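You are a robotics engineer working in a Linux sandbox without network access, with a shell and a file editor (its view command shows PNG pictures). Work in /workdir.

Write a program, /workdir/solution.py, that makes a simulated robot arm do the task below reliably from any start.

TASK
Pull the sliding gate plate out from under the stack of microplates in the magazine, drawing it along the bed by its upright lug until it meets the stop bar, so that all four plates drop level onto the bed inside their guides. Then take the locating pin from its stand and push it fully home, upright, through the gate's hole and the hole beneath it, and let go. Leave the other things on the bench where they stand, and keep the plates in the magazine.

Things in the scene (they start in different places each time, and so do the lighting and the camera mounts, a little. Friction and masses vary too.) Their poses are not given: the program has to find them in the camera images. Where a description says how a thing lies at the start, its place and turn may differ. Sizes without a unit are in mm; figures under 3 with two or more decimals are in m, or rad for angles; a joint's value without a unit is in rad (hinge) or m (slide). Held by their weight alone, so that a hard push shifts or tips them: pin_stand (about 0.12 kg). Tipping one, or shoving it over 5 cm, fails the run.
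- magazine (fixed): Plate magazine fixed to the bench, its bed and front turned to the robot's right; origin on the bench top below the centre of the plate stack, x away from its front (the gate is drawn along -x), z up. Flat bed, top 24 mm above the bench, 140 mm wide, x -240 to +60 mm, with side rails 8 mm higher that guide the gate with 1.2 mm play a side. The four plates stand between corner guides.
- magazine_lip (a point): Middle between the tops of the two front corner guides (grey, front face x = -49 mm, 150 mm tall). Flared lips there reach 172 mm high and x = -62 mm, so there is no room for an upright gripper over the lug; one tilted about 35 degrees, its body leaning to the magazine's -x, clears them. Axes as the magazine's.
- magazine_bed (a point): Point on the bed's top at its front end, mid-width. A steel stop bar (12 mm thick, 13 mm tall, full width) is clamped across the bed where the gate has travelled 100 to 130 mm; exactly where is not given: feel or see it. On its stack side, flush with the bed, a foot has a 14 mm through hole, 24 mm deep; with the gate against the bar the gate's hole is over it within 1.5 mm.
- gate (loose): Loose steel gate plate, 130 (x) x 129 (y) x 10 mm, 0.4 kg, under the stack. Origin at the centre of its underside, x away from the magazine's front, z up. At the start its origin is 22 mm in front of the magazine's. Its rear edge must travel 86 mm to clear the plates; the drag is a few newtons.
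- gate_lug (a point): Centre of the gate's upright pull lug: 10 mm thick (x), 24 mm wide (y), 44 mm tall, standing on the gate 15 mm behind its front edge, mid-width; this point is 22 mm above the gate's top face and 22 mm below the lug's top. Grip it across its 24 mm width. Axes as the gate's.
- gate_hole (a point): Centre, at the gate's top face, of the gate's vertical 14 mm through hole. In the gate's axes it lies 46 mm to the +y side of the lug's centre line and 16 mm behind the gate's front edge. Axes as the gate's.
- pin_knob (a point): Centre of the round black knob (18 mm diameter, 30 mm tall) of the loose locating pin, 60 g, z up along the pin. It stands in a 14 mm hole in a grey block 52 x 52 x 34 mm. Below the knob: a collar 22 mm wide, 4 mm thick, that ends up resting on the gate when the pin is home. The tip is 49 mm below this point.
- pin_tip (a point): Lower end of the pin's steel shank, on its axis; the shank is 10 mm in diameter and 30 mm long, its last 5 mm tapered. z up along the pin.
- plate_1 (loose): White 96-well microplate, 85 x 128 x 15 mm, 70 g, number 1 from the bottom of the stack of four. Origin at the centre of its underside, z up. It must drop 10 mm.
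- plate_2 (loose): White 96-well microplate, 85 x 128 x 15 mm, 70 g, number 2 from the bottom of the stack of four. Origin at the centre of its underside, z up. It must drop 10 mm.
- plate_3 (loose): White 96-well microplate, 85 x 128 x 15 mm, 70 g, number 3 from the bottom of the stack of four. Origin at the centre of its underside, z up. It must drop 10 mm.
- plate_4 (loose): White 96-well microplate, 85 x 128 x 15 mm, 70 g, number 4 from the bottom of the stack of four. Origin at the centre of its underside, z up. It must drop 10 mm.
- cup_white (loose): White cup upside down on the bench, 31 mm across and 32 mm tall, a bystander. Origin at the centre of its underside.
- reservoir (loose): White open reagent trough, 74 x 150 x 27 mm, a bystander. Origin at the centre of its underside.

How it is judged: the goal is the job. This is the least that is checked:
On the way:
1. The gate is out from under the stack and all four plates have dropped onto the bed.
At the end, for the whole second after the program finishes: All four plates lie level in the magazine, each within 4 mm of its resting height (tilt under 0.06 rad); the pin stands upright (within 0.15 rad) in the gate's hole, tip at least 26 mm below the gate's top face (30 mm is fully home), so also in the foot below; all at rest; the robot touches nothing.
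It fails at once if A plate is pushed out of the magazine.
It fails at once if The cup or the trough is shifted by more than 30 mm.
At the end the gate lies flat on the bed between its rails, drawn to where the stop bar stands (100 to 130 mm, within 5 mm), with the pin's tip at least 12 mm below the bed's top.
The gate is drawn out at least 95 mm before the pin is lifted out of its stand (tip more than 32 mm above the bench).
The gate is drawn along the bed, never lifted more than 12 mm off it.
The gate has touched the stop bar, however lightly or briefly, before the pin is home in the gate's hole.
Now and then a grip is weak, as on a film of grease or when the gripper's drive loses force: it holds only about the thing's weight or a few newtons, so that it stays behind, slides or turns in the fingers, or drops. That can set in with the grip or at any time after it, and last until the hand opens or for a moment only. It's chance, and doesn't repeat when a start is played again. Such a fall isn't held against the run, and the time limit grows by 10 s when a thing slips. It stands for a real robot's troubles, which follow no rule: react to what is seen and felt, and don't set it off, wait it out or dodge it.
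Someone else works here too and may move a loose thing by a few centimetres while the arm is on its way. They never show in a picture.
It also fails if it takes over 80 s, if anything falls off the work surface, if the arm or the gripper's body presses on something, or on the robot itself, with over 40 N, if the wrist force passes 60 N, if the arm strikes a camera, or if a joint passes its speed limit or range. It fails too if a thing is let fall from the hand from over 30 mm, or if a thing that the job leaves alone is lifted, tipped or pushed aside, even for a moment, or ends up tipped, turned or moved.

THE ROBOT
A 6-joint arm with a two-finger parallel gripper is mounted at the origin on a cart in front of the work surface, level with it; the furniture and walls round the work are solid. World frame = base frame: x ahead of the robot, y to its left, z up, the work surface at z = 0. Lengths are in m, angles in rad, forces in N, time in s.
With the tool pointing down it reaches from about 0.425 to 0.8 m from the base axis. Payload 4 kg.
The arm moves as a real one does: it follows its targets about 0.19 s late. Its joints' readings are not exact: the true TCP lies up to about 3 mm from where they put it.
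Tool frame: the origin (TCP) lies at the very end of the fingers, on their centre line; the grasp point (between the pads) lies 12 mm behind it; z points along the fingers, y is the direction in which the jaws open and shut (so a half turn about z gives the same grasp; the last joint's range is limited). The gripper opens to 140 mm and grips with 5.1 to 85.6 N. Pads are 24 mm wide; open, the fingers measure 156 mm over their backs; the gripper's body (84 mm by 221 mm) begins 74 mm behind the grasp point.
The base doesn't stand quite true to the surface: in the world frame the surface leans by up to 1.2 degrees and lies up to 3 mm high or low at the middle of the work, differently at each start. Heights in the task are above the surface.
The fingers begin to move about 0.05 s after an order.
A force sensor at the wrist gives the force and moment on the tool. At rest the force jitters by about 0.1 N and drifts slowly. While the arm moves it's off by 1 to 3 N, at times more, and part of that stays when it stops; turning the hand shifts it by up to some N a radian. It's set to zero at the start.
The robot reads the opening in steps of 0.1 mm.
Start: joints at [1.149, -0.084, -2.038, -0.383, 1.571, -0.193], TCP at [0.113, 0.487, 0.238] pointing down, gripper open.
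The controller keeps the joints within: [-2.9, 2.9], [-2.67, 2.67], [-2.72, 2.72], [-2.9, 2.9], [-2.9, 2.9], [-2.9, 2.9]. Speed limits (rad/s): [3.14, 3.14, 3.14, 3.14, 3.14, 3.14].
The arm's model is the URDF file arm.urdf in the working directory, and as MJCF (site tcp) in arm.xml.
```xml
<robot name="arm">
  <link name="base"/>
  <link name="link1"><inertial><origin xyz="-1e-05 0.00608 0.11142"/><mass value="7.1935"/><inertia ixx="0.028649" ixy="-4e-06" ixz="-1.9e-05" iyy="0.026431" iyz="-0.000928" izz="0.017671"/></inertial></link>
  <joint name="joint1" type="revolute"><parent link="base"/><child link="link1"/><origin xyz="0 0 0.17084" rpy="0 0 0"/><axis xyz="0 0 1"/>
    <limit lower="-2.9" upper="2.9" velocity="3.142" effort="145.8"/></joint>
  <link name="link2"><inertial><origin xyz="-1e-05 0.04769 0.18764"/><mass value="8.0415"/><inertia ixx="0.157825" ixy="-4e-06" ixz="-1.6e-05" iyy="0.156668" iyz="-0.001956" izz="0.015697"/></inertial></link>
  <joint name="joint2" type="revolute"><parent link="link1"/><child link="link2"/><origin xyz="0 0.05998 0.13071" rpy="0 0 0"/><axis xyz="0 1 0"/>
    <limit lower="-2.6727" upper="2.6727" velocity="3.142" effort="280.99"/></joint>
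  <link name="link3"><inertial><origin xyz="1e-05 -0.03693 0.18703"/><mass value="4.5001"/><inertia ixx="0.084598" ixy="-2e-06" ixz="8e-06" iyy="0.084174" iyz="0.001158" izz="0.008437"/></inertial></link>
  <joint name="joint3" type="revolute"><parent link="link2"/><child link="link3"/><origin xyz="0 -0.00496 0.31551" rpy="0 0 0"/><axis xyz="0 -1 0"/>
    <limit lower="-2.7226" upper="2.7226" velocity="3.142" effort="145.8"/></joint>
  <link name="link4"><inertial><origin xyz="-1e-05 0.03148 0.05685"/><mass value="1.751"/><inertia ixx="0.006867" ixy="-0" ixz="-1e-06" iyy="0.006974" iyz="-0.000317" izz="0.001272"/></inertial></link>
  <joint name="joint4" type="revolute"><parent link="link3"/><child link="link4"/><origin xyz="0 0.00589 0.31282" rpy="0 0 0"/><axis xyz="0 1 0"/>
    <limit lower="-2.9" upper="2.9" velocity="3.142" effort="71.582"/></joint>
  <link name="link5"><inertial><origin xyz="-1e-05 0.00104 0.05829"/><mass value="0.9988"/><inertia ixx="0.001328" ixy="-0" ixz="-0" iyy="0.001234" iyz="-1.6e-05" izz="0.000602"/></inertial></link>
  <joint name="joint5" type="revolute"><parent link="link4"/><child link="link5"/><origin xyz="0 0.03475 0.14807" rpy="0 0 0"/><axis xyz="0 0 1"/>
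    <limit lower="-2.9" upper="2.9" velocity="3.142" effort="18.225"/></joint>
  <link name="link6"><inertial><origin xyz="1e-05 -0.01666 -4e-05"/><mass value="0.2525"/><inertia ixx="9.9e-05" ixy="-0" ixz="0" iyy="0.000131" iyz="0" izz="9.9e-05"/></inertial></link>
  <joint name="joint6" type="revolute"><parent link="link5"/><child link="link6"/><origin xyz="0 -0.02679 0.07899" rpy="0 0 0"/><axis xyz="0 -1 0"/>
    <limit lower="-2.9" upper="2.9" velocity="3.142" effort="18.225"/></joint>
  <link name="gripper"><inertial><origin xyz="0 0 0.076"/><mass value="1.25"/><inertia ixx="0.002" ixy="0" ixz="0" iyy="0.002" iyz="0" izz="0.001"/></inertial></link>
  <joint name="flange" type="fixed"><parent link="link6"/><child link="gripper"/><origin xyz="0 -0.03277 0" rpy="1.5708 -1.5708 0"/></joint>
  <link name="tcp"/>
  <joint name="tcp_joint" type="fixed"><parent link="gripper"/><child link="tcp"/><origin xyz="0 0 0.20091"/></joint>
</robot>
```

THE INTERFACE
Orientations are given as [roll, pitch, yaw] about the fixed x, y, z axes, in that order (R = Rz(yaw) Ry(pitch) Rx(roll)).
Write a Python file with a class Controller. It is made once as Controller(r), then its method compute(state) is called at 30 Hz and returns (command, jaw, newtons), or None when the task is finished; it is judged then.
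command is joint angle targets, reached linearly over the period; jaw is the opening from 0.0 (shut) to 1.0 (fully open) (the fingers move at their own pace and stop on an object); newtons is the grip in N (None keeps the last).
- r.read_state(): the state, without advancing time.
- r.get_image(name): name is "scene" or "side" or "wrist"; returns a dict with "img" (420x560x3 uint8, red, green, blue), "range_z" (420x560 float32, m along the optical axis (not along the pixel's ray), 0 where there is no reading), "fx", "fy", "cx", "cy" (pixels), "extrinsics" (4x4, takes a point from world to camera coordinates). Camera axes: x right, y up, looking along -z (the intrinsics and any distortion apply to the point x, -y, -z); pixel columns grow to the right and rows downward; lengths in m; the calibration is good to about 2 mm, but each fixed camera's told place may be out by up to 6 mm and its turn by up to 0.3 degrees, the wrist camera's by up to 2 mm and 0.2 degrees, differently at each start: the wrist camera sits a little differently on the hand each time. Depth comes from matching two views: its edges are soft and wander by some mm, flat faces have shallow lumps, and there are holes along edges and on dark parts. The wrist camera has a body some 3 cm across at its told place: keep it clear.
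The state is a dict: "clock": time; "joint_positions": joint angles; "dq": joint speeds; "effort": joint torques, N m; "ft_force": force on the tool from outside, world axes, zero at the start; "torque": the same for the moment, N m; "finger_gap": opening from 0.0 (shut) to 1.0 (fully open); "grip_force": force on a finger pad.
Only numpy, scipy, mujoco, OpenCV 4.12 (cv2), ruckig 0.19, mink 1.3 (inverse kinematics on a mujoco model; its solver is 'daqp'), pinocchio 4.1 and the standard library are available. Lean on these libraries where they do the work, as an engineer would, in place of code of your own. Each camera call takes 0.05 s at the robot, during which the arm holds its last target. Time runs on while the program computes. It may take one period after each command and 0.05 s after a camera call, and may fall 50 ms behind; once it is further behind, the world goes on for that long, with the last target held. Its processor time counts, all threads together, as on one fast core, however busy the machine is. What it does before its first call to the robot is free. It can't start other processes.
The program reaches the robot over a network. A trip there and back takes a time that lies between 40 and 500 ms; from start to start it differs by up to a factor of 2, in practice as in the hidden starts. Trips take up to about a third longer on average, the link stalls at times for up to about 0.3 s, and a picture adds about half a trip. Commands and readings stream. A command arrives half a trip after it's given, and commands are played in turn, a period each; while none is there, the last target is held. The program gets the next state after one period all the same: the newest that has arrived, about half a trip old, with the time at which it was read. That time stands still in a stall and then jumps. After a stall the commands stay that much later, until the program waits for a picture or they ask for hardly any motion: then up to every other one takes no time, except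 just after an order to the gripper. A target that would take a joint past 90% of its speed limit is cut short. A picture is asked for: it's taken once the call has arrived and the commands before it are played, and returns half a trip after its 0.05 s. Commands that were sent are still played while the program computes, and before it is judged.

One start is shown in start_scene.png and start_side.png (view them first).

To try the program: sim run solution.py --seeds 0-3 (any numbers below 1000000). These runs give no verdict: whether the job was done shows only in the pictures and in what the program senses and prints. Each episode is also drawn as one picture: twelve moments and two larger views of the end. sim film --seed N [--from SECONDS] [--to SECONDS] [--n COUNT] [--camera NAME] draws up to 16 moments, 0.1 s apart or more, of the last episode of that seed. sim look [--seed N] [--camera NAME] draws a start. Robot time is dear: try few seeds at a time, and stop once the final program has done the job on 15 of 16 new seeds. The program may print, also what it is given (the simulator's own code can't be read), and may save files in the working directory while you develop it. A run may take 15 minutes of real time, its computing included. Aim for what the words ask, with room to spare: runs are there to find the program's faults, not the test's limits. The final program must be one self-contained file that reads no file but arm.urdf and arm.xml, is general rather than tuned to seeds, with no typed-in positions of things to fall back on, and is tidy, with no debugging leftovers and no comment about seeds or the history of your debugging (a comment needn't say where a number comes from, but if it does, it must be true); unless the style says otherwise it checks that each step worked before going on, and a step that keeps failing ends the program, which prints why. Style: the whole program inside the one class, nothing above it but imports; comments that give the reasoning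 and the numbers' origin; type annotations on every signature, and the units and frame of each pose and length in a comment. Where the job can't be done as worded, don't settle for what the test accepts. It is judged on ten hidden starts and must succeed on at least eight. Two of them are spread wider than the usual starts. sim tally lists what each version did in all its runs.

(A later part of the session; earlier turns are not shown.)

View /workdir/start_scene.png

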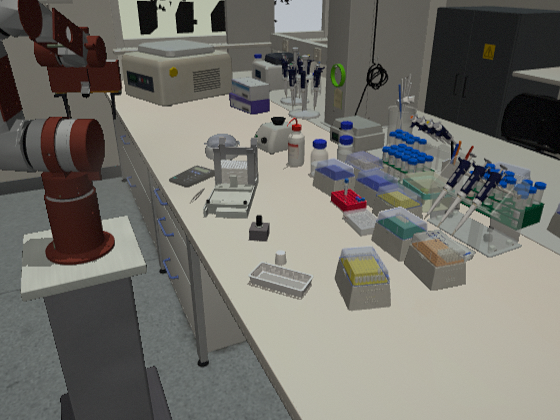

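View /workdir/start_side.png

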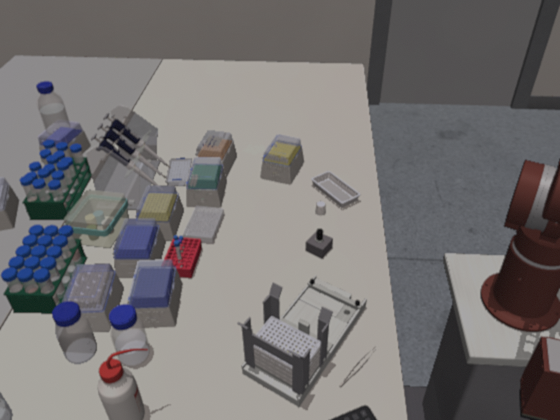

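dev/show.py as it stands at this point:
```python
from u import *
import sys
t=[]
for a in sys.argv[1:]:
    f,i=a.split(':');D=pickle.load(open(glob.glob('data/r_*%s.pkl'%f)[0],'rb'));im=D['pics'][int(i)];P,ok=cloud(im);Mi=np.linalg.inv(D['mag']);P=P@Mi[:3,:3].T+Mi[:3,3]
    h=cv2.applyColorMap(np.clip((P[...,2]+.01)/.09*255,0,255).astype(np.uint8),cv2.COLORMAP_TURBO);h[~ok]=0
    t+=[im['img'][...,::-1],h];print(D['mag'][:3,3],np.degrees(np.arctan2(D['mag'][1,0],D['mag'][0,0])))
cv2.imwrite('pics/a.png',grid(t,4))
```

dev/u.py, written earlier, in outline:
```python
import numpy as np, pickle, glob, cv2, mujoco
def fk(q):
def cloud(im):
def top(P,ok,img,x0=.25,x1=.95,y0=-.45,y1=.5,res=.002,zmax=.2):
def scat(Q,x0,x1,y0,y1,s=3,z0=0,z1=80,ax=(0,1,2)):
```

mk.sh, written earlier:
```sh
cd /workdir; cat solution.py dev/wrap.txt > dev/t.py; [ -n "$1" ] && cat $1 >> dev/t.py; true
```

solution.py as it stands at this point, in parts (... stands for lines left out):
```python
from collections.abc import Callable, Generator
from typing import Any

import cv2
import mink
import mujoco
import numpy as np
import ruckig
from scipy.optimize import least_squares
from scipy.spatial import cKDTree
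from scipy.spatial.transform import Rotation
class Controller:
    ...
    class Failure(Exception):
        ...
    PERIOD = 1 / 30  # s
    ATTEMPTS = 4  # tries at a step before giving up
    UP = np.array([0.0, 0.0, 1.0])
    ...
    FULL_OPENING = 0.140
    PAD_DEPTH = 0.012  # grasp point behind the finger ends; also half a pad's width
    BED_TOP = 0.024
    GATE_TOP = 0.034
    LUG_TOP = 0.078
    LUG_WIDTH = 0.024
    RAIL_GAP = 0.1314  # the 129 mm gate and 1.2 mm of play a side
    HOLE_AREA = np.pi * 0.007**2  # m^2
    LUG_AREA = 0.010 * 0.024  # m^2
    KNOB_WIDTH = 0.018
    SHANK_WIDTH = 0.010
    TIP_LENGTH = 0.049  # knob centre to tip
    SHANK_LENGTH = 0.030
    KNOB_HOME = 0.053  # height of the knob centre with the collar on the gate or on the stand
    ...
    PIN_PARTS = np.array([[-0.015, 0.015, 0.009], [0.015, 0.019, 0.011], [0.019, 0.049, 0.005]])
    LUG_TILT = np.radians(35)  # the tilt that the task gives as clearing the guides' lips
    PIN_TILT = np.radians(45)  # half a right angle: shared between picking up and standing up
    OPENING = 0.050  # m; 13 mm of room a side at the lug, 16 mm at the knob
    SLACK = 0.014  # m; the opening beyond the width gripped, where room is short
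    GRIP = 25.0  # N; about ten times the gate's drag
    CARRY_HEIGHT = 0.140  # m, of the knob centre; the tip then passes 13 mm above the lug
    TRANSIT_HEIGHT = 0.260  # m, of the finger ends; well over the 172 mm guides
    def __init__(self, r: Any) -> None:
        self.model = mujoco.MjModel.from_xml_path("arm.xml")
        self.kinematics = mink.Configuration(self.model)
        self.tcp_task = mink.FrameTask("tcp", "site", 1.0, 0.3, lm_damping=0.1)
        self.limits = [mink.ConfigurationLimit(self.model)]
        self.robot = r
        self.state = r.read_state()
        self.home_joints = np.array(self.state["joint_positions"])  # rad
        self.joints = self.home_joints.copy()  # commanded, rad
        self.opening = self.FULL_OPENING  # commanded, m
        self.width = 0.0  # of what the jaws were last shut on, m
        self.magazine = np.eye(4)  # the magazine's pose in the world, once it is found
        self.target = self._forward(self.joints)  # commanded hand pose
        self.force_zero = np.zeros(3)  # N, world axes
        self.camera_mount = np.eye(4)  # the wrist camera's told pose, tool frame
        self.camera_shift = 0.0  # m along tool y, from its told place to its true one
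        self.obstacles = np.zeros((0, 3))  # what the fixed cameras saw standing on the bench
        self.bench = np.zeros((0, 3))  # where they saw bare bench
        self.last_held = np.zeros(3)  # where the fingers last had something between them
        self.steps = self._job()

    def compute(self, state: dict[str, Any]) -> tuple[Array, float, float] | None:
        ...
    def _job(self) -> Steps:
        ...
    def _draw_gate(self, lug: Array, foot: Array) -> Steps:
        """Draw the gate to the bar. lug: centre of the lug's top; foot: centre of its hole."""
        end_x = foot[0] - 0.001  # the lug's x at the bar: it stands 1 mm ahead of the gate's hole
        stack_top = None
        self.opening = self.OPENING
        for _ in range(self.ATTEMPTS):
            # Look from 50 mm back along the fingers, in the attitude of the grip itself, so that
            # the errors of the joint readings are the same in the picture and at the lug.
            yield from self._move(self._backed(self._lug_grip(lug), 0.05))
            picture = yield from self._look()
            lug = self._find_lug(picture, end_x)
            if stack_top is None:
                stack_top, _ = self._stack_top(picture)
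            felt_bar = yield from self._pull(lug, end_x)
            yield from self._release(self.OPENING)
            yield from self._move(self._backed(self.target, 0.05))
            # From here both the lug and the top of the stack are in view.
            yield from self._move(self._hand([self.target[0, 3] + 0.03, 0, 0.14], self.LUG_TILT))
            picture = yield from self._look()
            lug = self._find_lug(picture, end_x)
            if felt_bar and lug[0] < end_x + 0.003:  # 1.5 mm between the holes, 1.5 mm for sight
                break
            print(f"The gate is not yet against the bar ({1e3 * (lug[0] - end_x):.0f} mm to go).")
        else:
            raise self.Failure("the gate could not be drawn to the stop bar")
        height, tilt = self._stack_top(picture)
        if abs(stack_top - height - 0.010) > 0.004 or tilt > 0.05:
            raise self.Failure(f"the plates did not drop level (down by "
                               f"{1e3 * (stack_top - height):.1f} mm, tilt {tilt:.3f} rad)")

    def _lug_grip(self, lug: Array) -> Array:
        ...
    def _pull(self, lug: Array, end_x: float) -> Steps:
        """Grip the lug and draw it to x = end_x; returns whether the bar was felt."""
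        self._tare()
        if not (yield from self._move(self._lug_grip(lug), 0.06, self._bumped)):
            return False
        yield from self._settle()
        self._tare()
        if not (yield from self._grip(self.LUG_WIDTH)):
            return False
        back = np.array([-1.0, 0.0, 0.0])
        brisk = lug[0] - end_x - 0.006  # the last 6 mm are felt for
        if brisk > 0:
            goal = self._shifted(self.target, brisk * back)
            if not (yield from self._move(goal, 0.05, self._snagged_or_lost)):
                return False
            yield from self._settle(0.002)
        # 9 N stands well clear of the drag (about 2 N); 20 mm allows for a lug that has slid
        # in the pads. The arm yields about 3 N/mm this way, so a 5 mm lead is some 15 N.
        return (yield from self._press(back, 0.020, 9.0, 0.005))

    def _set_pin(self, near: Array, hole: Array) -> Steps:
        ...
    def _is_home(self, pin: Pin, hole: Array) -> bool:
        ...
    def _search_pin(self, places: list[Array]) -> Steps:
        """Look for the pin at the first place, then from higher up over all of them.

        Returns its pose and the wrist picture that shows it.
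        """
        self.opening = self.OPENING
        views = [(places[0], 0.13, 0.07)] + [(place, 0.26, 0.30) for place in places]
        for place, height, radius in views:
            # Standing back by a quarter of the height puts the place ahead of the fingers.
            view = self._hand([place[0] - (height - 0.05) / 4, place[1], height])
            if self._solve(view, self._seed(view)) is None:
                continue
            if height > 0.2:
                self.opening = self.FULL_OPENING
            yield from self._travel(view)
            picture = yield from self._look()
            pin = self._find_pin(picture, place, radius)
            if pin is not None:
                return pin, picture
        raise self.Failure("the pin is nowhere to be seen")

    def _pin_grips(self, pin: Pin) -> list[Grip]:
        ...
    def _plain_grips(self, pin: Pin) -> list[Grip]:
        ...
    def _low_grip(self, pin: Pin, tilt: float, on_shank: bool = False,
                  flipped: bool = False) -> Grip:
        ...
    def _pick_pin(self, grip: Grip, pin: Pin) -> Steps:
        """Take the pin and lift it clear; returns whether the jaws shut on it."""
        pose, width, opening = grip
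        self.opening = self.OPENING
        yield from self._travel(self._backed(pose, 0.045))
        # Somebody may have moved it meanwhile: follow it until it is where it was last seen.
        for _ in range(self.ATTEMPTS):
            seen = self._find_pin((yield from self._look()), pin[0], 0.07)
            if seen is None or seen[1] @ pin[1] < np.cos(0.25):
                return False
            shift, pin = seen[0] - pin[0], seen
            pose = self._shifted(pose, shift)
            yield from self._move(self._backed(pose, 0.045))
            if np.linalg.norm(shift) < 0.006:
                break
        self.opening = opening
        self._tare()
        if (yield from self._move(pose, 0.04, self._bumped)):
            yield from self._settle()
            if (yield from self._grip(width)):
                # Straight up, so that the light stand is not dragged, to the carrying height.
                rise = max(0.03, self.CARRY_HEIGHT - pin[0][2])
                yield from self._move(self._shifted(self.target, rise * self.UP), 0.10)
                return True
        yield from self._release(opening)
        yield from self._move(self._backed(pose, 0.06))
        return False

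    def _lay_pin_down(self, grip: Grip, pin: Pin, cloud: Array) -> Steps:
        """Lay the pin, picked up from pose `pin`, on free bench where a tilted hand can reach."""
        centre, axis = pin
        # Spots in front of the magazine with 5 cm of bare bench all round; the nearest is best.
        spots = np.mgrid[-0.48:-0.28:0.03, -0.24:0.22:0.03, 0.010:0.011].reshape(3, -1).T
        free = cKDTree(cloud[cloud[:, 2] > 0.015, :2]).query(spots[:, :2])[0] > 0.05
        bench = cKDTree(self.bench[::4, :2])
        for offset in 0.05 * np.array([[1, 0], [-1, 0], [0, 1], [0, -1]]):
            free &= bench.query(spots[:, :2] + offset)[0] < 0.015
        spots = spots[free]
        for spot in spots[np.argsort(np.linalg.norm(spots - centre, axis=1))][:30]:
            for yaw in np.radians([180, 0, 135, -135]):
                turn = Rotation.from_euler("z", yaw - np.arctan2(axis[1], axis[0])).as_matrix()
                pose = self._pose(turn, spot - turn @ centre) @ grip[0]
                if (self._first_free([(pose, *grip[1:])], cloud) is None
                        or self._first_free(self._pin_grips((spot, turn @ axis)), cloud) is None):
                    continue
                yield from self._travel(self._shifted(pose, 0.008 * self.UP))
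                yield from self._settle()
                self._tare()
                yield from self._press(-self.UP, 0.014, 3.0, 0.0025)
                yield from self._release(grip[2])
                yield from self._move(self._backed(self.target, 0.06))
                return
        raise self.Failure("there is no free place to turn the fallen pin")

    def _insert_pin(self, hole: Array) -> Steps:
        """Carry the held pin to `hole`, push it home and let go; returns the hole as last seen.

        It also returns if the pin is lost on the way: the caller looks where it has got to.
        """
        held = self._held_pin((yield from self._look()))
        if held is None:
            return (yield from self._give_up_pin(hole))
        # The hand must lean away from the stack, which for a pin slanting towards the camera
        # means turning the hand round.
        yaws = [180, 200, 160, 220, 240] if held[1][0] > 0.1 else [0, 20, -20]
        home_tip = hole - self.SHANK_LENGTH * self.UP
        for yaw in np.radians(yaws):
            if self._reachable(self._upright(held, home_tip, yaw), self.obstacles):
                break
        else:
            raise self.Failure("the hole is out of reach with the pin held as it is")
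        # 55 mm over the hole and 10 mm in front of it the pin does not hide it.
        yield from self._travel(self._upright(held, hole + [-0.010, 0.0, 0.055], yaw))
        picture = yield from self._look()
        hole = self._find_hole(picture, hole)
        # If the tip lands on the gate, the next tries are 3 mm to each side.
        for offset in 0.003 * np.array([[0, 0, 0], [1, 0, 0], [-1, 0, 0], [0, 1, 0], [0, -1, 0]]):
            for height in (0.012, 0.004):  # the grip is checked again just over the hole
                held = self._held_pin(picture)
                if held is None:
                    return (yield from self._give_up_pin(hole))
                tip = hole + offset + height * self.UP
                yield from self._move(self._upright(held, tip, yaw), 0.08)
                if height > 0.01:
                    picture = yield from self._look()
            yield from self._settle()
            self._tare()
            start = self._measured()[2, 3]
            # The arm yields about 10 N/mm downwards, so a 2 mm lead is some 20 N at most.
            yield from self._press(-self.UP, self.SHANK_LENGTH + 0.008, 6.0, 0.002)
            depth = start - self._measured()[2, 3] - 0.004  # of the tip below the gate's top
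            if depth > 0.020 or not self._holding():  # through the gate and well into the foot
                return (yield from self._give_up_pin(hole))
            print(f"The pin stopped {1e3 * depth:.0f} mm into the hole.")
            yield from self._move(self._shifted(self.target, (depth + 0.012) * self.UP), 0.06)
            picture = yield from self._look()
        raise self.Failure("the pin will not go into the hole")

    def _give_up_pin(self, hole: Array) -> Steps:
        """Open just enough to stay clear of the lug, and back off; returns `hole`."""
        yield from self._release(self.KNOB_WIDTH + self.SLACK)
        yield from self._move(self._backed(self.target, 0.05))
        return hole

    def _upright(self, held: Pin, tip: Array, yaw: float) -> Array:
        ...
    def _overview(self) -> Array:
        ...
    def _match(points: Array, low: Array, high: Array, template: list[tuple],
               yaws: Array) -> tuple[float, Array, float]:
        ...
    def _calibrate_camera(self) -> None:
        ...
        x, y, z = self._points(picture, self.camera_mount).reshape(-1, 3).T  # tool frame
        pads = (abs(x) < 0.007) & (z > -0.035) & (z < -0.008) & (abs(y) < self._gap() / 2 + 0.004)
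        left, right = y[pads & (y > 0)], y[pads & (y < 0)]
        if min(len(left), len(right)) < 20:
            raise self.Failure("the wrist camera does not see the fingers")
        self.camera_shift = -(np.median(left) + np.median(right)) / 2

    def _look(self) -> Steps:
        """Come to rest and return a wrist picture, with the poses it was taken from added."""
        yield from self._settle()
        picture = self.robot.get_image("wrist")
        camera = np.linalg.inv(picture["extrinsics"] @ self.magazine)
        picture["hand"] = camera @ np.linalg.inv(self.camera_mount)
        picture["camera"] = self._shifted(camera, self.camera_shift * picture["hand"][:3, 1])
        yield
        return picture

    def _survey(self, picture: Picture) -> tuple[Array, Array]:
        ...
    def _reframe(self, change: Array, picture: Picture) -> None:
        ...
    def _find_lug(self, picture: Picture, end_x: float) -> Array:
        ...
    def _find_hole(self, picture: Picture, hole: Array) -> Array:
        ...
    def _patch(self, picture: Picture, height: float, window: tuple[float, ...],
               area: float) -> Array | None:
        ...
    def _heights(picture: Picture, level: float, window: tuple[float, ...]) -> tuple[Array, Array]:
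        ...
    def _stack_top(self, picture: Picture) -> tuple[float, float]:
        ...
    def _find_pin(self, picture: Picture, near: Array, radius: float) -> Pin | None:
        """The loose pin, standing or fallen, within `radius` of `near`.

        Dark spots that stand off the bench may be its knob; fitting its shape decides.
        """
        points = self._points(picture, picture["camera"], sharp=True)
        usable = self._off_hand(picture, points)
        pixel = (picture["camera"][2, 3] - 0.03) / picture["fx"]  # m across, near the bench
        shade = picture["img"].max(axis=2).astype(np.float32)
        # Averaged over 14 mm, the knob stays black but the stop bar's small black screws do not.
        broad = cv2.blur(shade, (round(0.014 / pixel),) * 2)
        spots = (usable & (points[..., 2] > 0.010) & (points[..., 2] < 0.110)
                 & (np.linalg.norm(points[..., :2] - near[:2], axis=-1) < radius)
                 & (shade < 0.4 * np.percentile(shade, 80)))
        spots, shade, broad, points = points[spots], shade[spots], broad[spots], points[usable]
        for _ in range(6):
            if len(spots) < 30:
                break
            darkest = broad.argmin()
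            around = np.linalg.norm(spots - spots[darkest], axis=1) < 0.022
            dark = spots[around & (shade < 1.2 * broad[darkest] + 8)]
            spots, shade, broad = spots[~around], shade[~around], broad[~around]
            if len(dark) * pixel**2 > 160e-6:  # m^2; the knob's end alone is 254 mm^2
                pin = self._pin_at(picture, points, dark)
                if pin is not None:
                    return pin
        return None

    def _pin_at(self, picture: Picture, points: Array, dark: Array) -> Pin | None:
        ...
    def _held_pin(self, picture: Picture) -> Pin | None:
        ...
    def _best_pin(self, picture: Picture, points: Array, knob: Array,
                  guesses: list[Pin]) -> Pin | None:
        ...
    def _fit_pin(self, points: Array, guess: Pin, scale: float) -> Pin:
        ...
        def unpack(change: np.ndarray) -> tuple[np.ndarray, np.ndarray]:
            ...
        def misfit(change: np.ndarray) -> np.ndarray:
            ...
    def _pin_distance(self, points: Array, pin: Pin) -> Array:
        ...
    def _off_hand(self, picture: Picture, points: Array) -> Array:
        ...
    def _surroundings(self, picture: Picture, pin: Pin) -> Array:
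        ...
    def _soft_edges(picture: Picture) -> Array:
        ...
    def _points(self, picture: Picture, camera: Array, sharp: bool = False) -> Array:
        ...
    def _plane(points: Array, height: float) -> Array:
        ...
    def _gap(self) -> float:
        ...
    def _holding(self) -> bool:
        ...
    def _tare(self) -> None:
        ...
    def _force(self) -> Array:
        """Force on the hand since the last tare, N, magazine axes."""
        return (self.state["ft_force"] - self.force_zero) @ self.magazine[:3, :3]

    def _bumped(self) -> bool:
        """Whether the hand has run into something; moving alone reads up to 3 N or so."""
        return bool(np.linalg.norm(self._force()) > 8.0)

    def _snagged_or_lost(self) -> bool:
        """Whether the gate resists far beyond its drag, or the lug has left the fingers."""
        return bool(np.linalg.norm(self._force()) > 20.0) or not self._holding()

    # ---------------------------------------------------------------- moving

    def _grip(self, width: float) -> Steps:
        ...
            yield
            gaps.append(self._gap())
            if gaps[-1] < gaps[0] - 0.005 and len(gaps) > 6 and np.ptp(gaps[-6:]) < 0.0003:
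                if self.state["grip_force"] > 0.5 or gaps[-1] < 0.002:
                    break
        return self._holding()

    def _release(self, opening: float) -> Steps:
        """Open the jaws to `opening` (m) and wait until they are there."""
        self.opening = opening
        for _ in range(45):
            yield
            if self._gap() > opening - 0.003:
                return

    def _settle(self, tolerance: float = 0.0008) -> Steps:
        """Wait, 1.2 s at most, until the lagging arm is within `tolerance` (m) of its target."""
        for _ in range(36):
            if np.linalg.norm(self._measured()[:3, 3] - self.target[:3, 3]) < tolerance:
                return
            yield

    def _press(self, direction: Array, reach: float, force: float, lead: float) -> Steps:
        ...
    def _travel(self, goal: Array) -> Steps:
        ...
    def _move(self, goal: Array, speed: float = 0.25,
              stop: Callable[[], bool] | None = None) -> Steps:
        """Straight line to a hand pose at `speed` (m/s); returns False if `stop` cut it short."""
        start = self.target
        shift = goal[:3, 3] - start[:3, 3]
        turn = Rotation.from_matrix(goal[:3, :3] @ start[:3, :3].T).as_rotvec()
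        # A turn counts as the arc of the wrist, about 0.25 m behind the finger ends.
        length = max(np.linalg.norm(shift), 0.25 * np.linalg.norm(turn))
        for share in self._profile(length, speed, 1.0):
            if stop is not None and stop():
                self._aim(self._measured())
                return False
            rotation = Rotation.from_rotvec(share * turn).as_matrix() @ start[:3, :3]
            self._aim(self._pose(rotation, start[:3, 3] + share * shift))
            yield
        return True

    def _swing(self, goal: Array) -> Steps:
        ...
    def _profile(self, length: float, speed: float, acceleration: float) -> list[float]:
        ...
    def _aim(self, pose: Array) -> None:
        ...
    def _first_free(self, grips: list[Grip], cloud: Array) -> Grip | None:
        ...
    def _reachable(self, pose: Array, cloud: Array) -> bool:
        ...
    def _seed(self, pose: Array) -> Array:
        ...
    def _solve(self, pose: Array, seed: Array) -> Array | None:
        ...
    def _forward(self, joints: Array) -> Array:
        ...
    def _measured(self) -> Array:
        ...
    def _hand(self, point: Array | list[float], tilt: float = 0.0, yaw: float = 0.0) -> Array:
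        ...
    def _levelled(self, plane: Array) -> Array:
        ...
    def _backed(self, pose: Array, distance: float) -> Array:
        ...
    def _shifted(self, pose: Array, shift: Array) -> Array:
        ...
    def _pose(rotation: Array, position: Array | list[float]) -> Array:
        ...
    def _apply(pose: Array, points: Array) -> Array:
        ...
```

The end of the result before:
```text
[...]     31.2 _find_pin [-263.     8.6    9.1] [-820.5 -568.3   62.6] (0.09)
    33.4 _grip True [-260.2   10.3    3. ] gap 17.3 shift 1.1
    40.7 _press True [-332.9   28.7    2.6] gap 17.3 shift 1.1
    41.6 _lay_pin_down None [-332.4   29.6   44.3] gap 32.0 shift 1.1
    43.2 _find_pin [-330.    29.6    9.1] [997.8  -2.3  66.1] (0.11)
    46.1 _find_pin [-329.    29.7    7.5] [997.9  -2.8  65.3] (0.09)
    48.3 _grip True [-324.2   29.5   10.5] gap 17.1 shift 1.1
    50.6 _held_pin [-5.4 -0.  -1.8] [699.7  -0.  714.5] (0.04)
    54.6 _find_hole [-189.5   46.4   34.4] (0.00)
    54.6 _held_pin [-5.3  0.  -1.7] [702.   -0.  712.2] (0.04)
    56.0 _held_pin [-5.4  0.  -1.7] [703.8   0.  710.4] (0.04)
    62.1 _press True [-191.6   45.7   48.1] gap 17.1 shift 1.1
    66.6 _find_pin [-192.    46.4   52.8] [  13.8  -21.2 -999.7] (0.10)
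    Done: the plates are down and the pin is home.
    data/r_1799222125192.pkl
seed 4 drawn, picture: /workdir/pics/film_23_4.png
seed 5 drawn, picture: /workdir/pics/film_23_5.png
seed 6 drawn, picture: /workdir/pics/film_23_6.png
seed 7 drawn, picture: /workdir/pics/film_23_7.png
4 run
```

```bash
cd /workdir; python3 dev/show.py 079316:-4 079316:-3 079316:-2 079316:-1
```

View /workdir/pics/a.png

View /workdir/pics/film_23_6.png

```text
[ 0.5908  0.157  -0.0007] 56.991633558481496
[ 0.5908  0.157  -0.0007] 56.991633558481496
[ 0.5908  0.157  -0.0007] 56.991633558481496
[ 0.5908  0.157  -0.0007] 56.991633558481496
```

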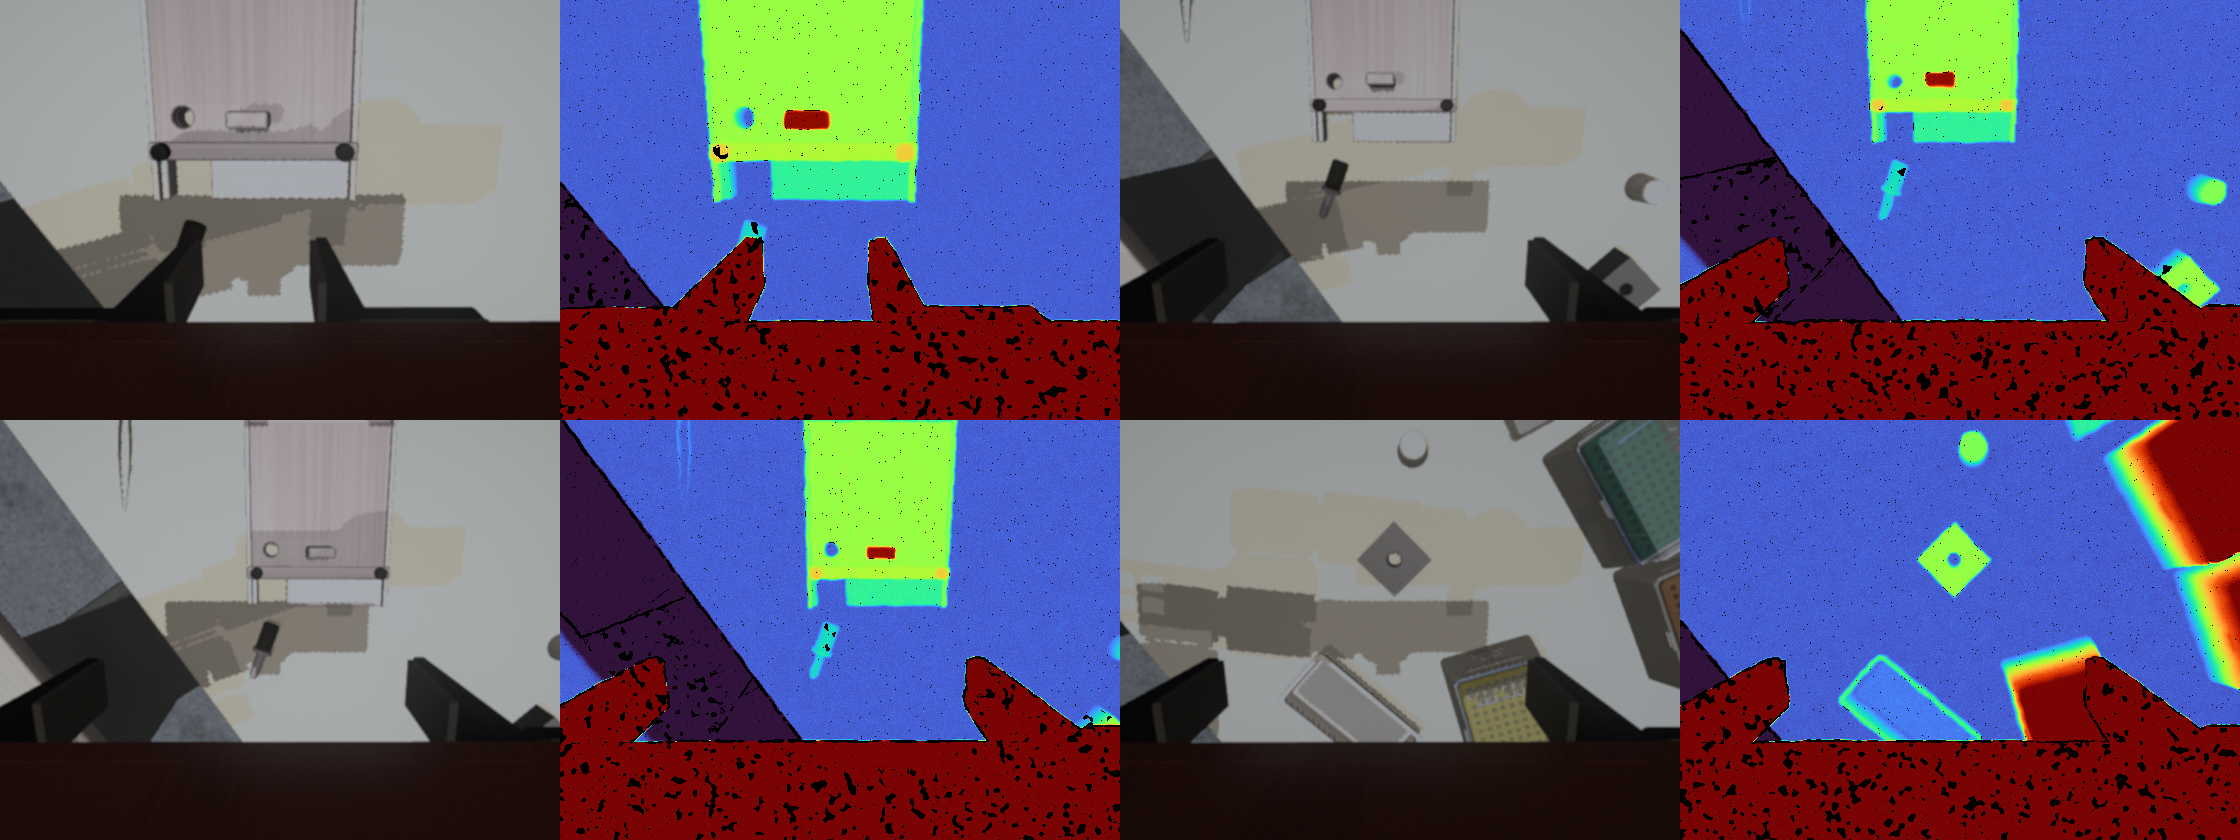

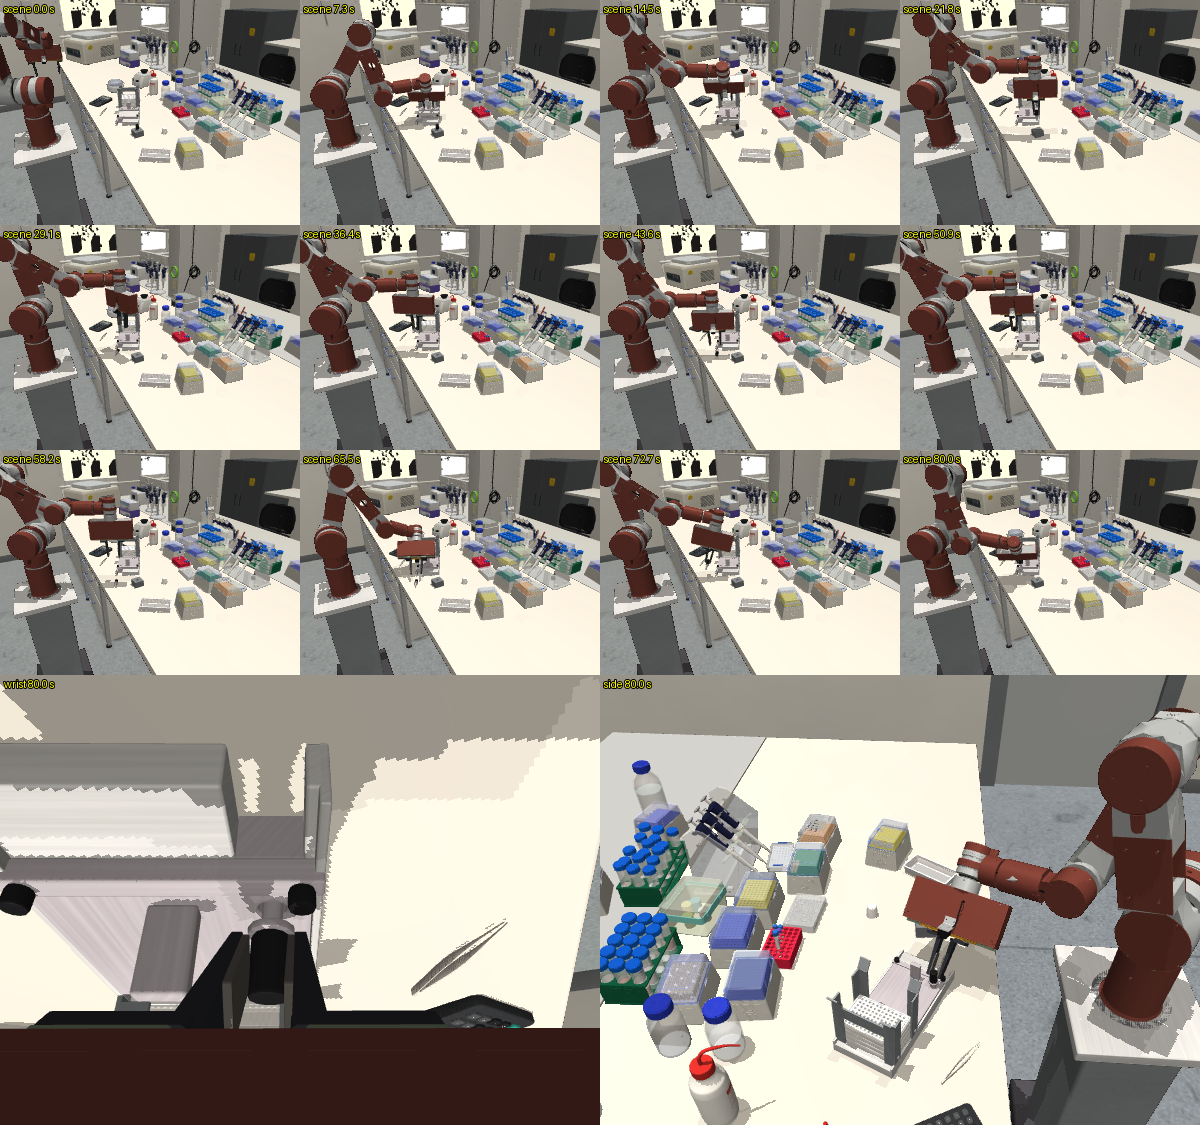

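```bash
cd /workdir; cat > dev/c.py <<'E'
from u import *
import sys,time;sys.path.insert(0,'/workdir')
from solution import Controller as C
class R:
    def read_state(s): return {'joint_positions':np.array([1.149,-.084,-2.038,-.383,1.571,-.193]),'finger_gap':1}
D=pickle.load(open(glob.glob('data/r_*079316.pkl')[0],'rb'));c=C(R());c.magazine=D['mag'];p=D['pics'][-3];c.state={'finger_gap':p['gap']/.14}
o=c._pin_at
def f(pic,pts,dark): print('cand',len(dark),dark.mean(0),np.percentile(dark[:,2],90));return o(pic,pts,dark)
c._pin_at=f
print(c._find_pin(p,p['hand'][:3,3],.3));g=p['img'].max(2);print(np.percentile(g,80),g[155:200:3,200:232:2]);print(p['range_z'][155:200:3,200:232:2])
E
python3 dev/c.py
```

```text
None
158.0 [[157 157 156 157 157 157 156 157 157 157 157 156 157 156 156 156]
 [157 157 157 156 157 157 151 135 142 148 156 157 157 157 157 157]
 [157 156 156 157 157 153  97  32  33  49  78 112 136 145 156 157]
 [157 157 156 157 157 135  52  29  31  32  32  31  32  53 121 155]
 [157 156 157 157 154  95  30  30  30  33  34  31  30  39 125 156]
 [157 157 157 157 134  52  30  30  31  33  32  32  29  61 138 156]
 [157 156 156 153  95  30  29  32  32  33  31  30  39 125 156 157]
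 [156 157 157 135  52  27  30  31  32  31  30  29  72 144 157 157]
 [155 153 151  95  30  30  31  32  30  30  28  35 104 153 153 153]
 [107 101  90  36  26  28  26  30  28  27  27  60 102 108 102 103]
 [ 95  78  49  27  23  27  26  26  25  24  36  82  97  96  97  98]
 [104  71  64  58  46  36  28  25  25  25  60  94  97  98  99  99]
 [ 98  95  92  72  72  69  66  60  53  48  69 100 109 117 117 118]
 [107 112 100  78  75  73  68  70  72  72  87 116 118 119 118 118]
 [ 99  98  82  81  86  83  71  87 106 117 118 118 119 118 119 118]]
[[0.4369 0.438  0.4373 0.4388 0.4394 0.4381 0.4381 0.4392 0.4387 0.4408 0.4387 0.4393 0.4396 0.4396 0.4368 0.4376]
 [0.4388 0.4396 0.4384 0.4406 0.4393 0.4377 0.4387 0.4408 0.4384 0.4403 0.4412 0.4401 0.4404 0.4398 0.4393 0.4397]
 [0.4409 0.4405 0.4406 0.4403 0.4406 0.4391 0.4317 0.4261 0.4264 0.4303 0.4359 0.4386 0.4397 0.441  0.4401 0.4409]
 [0.4413 0.4398 0.4406 0.4401 0.4417 0.4379 0.4262 0.4258 0.4248 0.4221 0.4256 0.4248 0.4309 0.4354 0.4375 0.4394]
 [0.4411 0.4421 0.4402 0.4415 0.4415 0.4311 0.4246 0.4252 0.4233 0.424  0.4244 0.4247 0.4262 0.4287 0.4386 0.441 ]
 [0.4415 0.4432 0.4432 0.4429 0.4388 0.4284 0.4245 0.4247 0.4242 0.4241 0.     0.     0.     0.4312 0.4412 0.4425]
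 [0.4435 0.4429 0.4426 0.4429 0.4343 0.4277 0.4253 0.4258 0.4247 0.4255 0.     0.     0.429  0.4392 0.4443 0.4432]
 [0.4451 0.4433 0.4443 0.4423 0.4297 0.427  0.4271 0.4246 0.4255 0.4251 0.4248 0.4275 0.4327 0.4451 0.4438 0.443 ]
 [0.4438 0.4449 0.4459 0.4373 0.429  0.4272 0.4253 0.426  0.4272 0.4273 0.4284 0.4315 0.     0.4443 0.4453 0.4433]
 [0.4464 0.4449 0.4424 0.4313 0.4282 0.4262 0.4267 0.4262 0.4259 0.4261 0.4288 0.4327 0.4456 0.4455 0.4465 0.4441]
 [0.4456 0.4391 0.4329 0.4293 0.4271 0.4264 0.4254 0.4257 0.427  0.4292 0.4329 0.4407 0.4459 0.4455 0.4475 0.446 ]
 [0.445  0.4305 0.4276 0.4276 0.4273 0.4272 0.4273 0.4275 0.4291 0.4293 0.4359 0.4472 0.4461 0.4462 0.4471 0.4466]
 [0.447  0.4444 0.4348 0.4265 0.4261 0.4278 0.4282 0.4281 0.4292 0.4335 0.4415 0.4472 0.4468 0.4481 0.4476 0.4474]
 [0.4502 0.4473 0.4408 0.4328 0.4322 0.43   0.4272 0.4313 0.4303 0.4305 0.441  0.4472 0.4476 0.449  0.4476 0.4474]
 [0.4496 0.4473 0.436  0.4329 0.4324 0.4326 0.435  0.4439 0.4496 0.45   0.4491 0.4493 0.4485 0.4493 0.449  0.4496]]
```

```bash
cd /workdir; python3 - <<'E'
s=open('solution.py').read()
def rep(a,b):
    global s
    assert s.count(a)==1,(s.count(a),a); s=s.replace(a,b)
def span(a,b,new):
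    global s
    i=s.index(a);j=s.index(b,i);s=s[:i]+new+s[j:]
rep('''        for _ in range(6):
            if len(spots) < 30:
                break
            darkest''','''        fits = 0
        while len(spots) > 0 and fits < 5:  # a fit takes about 0.1 s
            darkest''')
rep('''                pin = self._pin_at(picture, points, dark)
''','''                fits += 1
                pin = self._pin_at(picture, points, dark)
''')
span('        self.opening = self.OPENING\n        views','        raise self.Failure("the pin is nowhere','''        # The hand keeps its present side towards the stack, which saves half a turn.
        yaw = 0.0 if self.target[0, 0] > 0 else np.pi
        views = [(places[0], 0.14, 0.12)] + [(place, 0.26, 0.30) for place in places]
        for place, height, radius in views:
            # Standing back by a quarter of the way down puts the place ahead of the fingers.
            view = self._hand([place[0] - np.cos(yaw) * (height - 0.05) / 4, place[1], height],
                              0.0, yaw)
            if self._first_free([(view, 0.0, self.FULL_OPENING)], self.obstacles) is None:
                continue
            yield from self._travel(view)
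            picture = yield from self._look()
            pin = self._find_pin(picture, place, radius)
            if pin is not None:
                return pin, picture
''')
# open wide for the search, once clear of everything
rep('''            yield from self._travel(view)
''','''            self.opening = self.FULL_OPENING
            yield from self._travel(view)
''')
rep('''        """Open just enough to stay clear of the lug, and back off; returns `hole`."""
        yield from self._release(self.KNOB_WIDTH + self.SLACK)
        yield from self._move(self._backed(self.target, 0.05))
        return hole''','''        """Open just enough to stay clear of the lug, and rise over it; returns `hole`."""
        yield from self._retreat(self.KNOB_WIDTH + self.SLACK)
        return hole''')
rep('''        yield from self._release(opening)
        yield from self._move(self._backed(pose, 0.06))
        return False''','''        yield from self._retreat(opening)
        return False''')
rep('''                yield from self._release(grip[2])
                yield from self._move(self._backed(self.target, 0.06))
''','''                yield from self._retreat(grip[2])
''')
rep('''            yield from self._release(self.OPENING)
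            yield from self._move(self._backed(self.target, 0.05))
''','''            yield from self._retreat(self.OPENING)
''')
span('    def _release','    def _settle','''    def _retreat(self, opening: float) -> Steps:
        """Open the jaws to `opening` (m), then back off along the fingers to above the lug."""
        self.opening = opening
        for _ in range(45):
            yield
            if self._gap() > opening - 0.003:
                break
        rise = max(0.0, self.LUG_TOP + 0.015 - self.target[2, 3])
        yield from self._move(self._backed(self.target, rise / -self.target[2, 2]))

''')
span('        spots = spots[free]\n','        raise self.Failure("there is no free','''        # Best are a short way and little turning, now and later: the hole is entered at 180 deg.
        heading = np.arctan2(axis[1], axis[0])
        options = []
        for spot in spots[free]:
            for yaw in np.radians(range(0, 360, 45)):
                turn = Rotation.from_euler("z", yaw - heading)
                turning = turn.magnitude() + abs(yaw - np.pi)  # rad, each worth about 0.1 m
                options.append((np.linalg.norm(spot - centre) + 0.1 * turning, spot, turn))
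        for _, spot, turn in sorted(options, key=itemgetter(0))[:250]:
            pose = self._pose(turn.as_matrix(), spot - turn.apply(centre)) @ grip[0]
            retake, width, opening = self._pin_grips((spot, turn.apply(axis)))[0]
            # Taking it again is tried 8 mm lower, as a margin for the pin's rolling.
            needs = [(self._shifted(retake, -0.008 * self.UP), width, opening), (pose, *grip[1:])]
            if all(self._first_free([need], cloud) is not None for need in needs):
                yield from self._travel(self._shifted(pose, 0.008 * self.UP))
                yield from self._settle()
                self._tare()
                yield from self._press(-self.UP, 0.014, 3.0, 0.003)
                yield from self._retreat(grip[2])
                return
''')
rep("5 cm of bare bench all round; the nearest is best.","5 cm of bare bench all round.")
rep("from typing import Any","from operator import itemgetter\nfrom typing import Any")
rep('''so a 2 mm lead is some 20 N at most.
            yield from self._press(-self.UP, self.SHANK_LENGTH + 0.008, 6.0, 0.002)''','''so a 2.5 mm lead is some 25 N at most.
            yield from self._press(-self.UP, self.SHANK_LENGTH + 0.008, 6.0, 0.0025)''')
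rep('''        """Straight line to a hand pose at `speed` (m/s); returns False if `stop` cut it short."""''','''        """Straight line to a hand pose at `speed` (m/s); returns whether it got there.

        It ends early if the jaws lose what they held, or if `stop` says that the hand is blocked.
        """''')
rep('''            if stop is not None and stop():
                self._aim(self._measured())
''','''            if self.opening == 0.0 and not self._holding():
                return False
            if stop is not None and stop():
                self._aim(self._measured())  # drop the lead, which would go on pushing
''')
span('    def _snagged_or_lost','    # -----','''    def _snagged(self) -> bool:
        """Whether the gate resists far beyond its drag of a few newtons."""
        return bool(np.linalg.norm(self._force()) > 20.0)

''')
rep("self._snagged_or_lost","self._snagged")
rep('''        held = self._held_pin((yield from self._look()))
        if held is None:''','''        held = self._held_pin((yield from self._look(0.02)))  # the pin moves with the camera
        if held is None:''')
rep('''    def _look(self) -> Steps:
        """Come to rest and return a wrist picture, with the poses it was taken from added."""
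        yield from self._settle()''','''    def _look(self, tolerance: float = 0.0008) -> Steps:
        """Settle to `tolerance` (m) and return a wrist picture, its camera and hand poses added."""
        yield from self._settle(tolerance)''')
open('solution.py','w').write(s)
E
sed -i 's/def _look(s):/def _look(s,*a):/; s/super()._look()/super()._look(*a)/' dev/wrap.txt
python3 dev/c.py | head -3;sh dev/mk.sh dev/drop.txt; sim run dev/t.py --seeds 4,6,8,9 | grep -v -e _lug -e _stack -e _survey
```

```text
cand 357 [-0.2741  0.0526  0.0173] 0.019131109635587184
(array([-0.2742,  0.0528,  0.0095]), array([-0.9391,  0.3378,  0.0639]))
158.0 [[157 157 156 157 157 157 156 157 157 157 157 156 157 156 156 156]
seed 4: ran (63.92 s, 0.89 s of it while the program computed)
  peaks (forces smoothed over 0.04 s; joint_speed as a share of its limit): {'wrist_N': 15.43, 'joint_speed': 0.64}
  printed:
    8.3 _grip True [-62.1  -0.9  45.7] gap 23.8 shift 0.6
    12.1 _press True [-174.1    0.9   45.8] gap 23.8 shift 0.6
    17.2 _find_pin [-394.6 -254.2   52.7] [  28.3   -8.4 -999.6] (0.10)
    18.7 _find_pin [-394.2 -254.5   52.7] [   4.8   11.1 -999.9] (0.11)
    21.0 _grip True [-394.2 -254.6   42.9] gap 17.3 shift 0.6
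    22.3 _held_pin [ 0.2 -0.  -9.9] [   0.   -0. 1000.] (0.04)
    DROP at [-0.26256888 -0.06256051  0.13198952] 24.325
    25.6 _find_hole [-179.8   46.3   33.9] (0.00)
    25.6 _held_pin None (0.00)
    27.9 _find_pin [-268.1   55.3    9.4] [-911.8  405.3   65.7] (0.10)
    32.6 _find_pin [-265.7   54.1    9.4] [-908.1  413.9   63.3] (0.11)
    35.1 _grip True [-262.8   52.8    3.4] gap 17.3 shift 0.6
    40.9 _press True [-357.    27.8    3. ] gap 17.3 shift 0.6
    42.0 _lay_pin_down None [-357.3   29.6   68.1] gap 32.0 shift 0.6
    43.4 _find_pin [-359.8   29.5    9.5] [-998.1    2.5   61.7] (0.10)
    46.4 _find_pin [-361.3   29.6    9.4] [-998.1    3.1   60.9] (0.09)
    48.6 _grip True [-366.1   29.4   12.3] gap 17.1 shift 0.6
    50.7 _held_pin [-5.3  0.  -1.5] [705.7  -0.  708.6] (0.04)
    54.6 _find_hole [-178.3   45.9   34.8] (0.00)
    54.6 _held_pin [-5.3  0.  -1.5] [707.6   0.  706.7] (0.04)
    55.9 _held_pin [-5.3 -0.  -1.6] [706.1   0.  708.1] (0.04)
    61.9 _press True [-180.2   45.3   49. ] gap 17.2 shift 0.6
    Stopped: the hand's path leaves the arm's reach.
    data/r_1799222306248.pkl
seed 6: ran (60.14 s, 1.16 s of it while the program computed)
  peaks (forces smoothed over 0.04 s; joint_speed as a share of its limit): {'wrist_N': 16.82, 'joint_speed': 0.64}
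  printed:
    8.0 _grip True [-71.1  -0.9  44.8] gap 23.8 shift -0.1
    11.7 _press True [-171.8    0.8   44.9] gap 23.8 shift -0.1
    16.2 _find_pin [-360.6  -62.6   52.4] [  35.     9.2 -999.3] (0.11)
    17.7 _find_pin [-360.1  -63.1   52.3] [  10.2    8.7 -999.9] (0.09)
    19.9 _grip True [-360.1  -63.2   42.5] gap 17.3 shift -0.1
    21.1 _held_pin None (0.00)
    22.7 _find_pin [-360.5  -61.8   52.3] [  19.9  -29.5 -999.4] (0.09)
    24.1 _find_pin [-360.4  -62.4   52.3] [   6.6   12.1 -999.9] (0.12)
    26.3 _grip True [-360.4  -62.6   42.5] gap 17.3 shift -0.1
    27.7 _held_pin [ 0.3 -0.  -9.6] [   0.    0. 1000.] (0.04)
    DROP at [-0.30389699 -0.0279302   0.13026151] 28.55
    29.7 _find_hole [-175.5   46.5   33.7] (0.00)
    29.7 _held_pin None (0.00)
    31.8 _find_pin None (0.11)
    33.5 _find_pin [-328.2  117.4    9.8] [-997.8   -6.2   65.7] (0.10)
    38.2 _find_pin [-322.8  117.1    7.4] [-997.5   -8.7   69.5] (0.09)
    40.5 _grip True [-327.6  116.9   10.4] gap 17.0 shift -0.1
    42.3 _held_pin [-5.9  0.  -1. ] [698.   -0.  716.1] (0.04)
    46.1 _find_hole [-175.7   46.1   33.9] (0.00)
    46.1 _held_pin [-6.   0.  -1.2] [703.6  -0.  710.6] (0.04)
    47.5 _held_pin [-6.  -0.  -1.1] [704.6  -0.  709.6] (0.05)
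    52.7 _press True [-178.6   45.4   47.9] gap 16.8 shift -0.1
    56.0 _find_pin [-176.4   45.4   52.6] [-297.9   47.2 -953.4] (0.09)
    57.4 _find_pin [-173.6   45.2   52.6] [   -1.6     4.7 -1000. ] (0.11)
    The pin did not come with the hand.
    58.7 _find_pin [-173.5   45.5   52.7] [ -15.8   -2.2 -999.9] (0.10)
    Done: the plates are down and the pin is home.
    data/r_1799222314829.pkl
seed 8: ran (50.14 s, 0.81 s of it while the program computed)
  peaks (forces smoothed over 0.04 s; joint_speed as a share of its limit): {'wrist_N': 12.56, 'joint_speed': 0.64}
  printed:
    8.2 _grip True [-62.4  -0.1  44.7] gap 23.8 shift 1.2
    12.2 _press True [-166.5    0.9   44.7] gap 23.8 shift 1.2
    16.9 _find_pin [-475.9   51.4   52.2] [  22.8   11.4 -999.7] (0.10)
    18.4 _find_pin [-475.6   52.6   52. ] [  15.6  -12.2 -999.8] (0.11)
    20.9 _grip True [-475.8   52.4   42.2] gap 17.3 shift 1.2
    22.3 _held_pin [ 0.4  0.  -9.6] [   0.   -0. 1000.] (0.04)
    DROP at [-0.4659902   0.05245041  0.12986639] 22.725
    23.9 _find_hole [-170.7   45.4   34. ] (0.00)
    23.9 _held_pin None (0.00)
    25.9 _find_pin [-364.5   52.6    9.1] [-998.1  -18.    59.2] (0.10)
    30.6 _find_pin [-361.    52.4    7.5] [-998.2  -14.    57.8] (0.11)
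    33.0 _grip True [-365.8   52.2   10.4] gap 17.0 shift 1.2
    34.7 _held_pin [-5.3  0.  -1.4] [705.9   0.  708.3] (0.04)
    38.5 _find_hole [-170.5   47.2   34.4] (0.00)
    38.5 _held_pin [-5.2 -0.  -1.3] [709.7  -0.  704.5] (0.04)
    40.0 _held_pin [-5.2  0.  -1.4] [707.8   0.  706.4] (0.04)
    45.5 _press True [-172.7   46.3   48.3] gap 17.0 shift 1.2
    48.7 _find_pin [-168.7   47.5   52.8] [ -24.9  -14.2 -999.6] (0.09)
    Done: the plates are down and the pin is home.
    data/r_1799222290423.pkl
seed 9: ran (68.12 s, 1.07 s of it while the program computed)
  peaks (forces smoothed over 0.04 s; joint_speed as a share of its limit): {'wrist_N': 13.72, 'joint_speed': 0.64}
  printed:
    7.8 _grip True [-69.   -0.8  45.5] gap 23.8 shift -0.2
    11.5 _press True [-177.8    0.8   45.8] gap 23.8 shift -0.2
    16.9 _find_pin [-633.    46.1   53.6] [   4.4  -15.4 -999.9] (0.12)
    18.4 _find_pin [-633.1   45.8   53.6] [  23.3   21.  -999.5] (0.11)
    20.7 _grip True [-633.2   45.7   43.8] gap 17.3 shift -0.2
    22.1 _held_pin [ -0.1  -0.  -10. ] [   0.   -0. 1000.] (0.05)
    DROP at [-0.59514727  0.04553871  0.13018386] 22.775
    24.0 _find_hole [-182.9   46.    34. ] (0.00)
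    24.0 _held_pin None (0.00)
    26.0 _find_pin [-498.    50.6    9.8] [-995.   -69.4   72.2] (0.18)
    30.7 _find_pin [-496.2   50.3    9. ] [-993.6  -90.3   68.5] (0.10)
    33.0 _grip True [-501.    49.8   12.1] gap 17.1 shift -0.2
    34.8 _held_pin [-5.3  0.  -1.6] [702.7  -0.  711.4] (0.04)
    38.8 _find_hole [-182.    46.5   34.9] (0.00)
    38.8 _held_pin [-5.3  0.  -1.7] [702.6  -0.  711.6] (0.04)
    40.2 _held_pin [-5.2  0.  -1.5] [701.4  -0.  712.8] (0.04)
    45.4 _press True [-184.    45.8   49.3] gap 17.1 shift -0.2
    48.7 _find_pin [-184.4   45.1   53.5] [-267.2   42.7 -962.7] (0.10)
    50.1 _find_pin [-181.3   45.2   53.2] [-2.510e+01  5.000e-01 -9.997e+02] (0.10)
    52.3 _grip True [-180.3   44.9   49.5] gap 17.3 shift -0.2
    53.8 _held_pin [ 0.7 -0.  -4. ] [   0.   -0. 1000.] (0.04)
    57.9 _find_hole [-182.3   46.2   34. ] (0.00)
    57.9 _held_pin [ 1.  -0.  -3.9] [   0.    0. 1000.] (0.04)
    59.3 _held_pin [ 0.8 -0.  -3.9] [   0.    0. 1000.] (0.04)
    64.5 _press True [-183.    45.1   49.5] gap 17.3 shift -0.2
    66.7 _find_pin [-182.4   46.1   53.3] [  18.9    8.3 -999.8] (0.13)
    Done: the plates are down and the pin is home.
    data/r_1799222315327.pkl
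seed 4 drawn, picture: /workdir/pics/film_27_4.png
seed 6 drawn, picture: /workdir/pics/film_27_6.png
seed 8 drawn, picture: /workdir/pics/film_27_8.png
seed 9 drawn, picture: /workdir/pics/film_27_9.png
4 run
```

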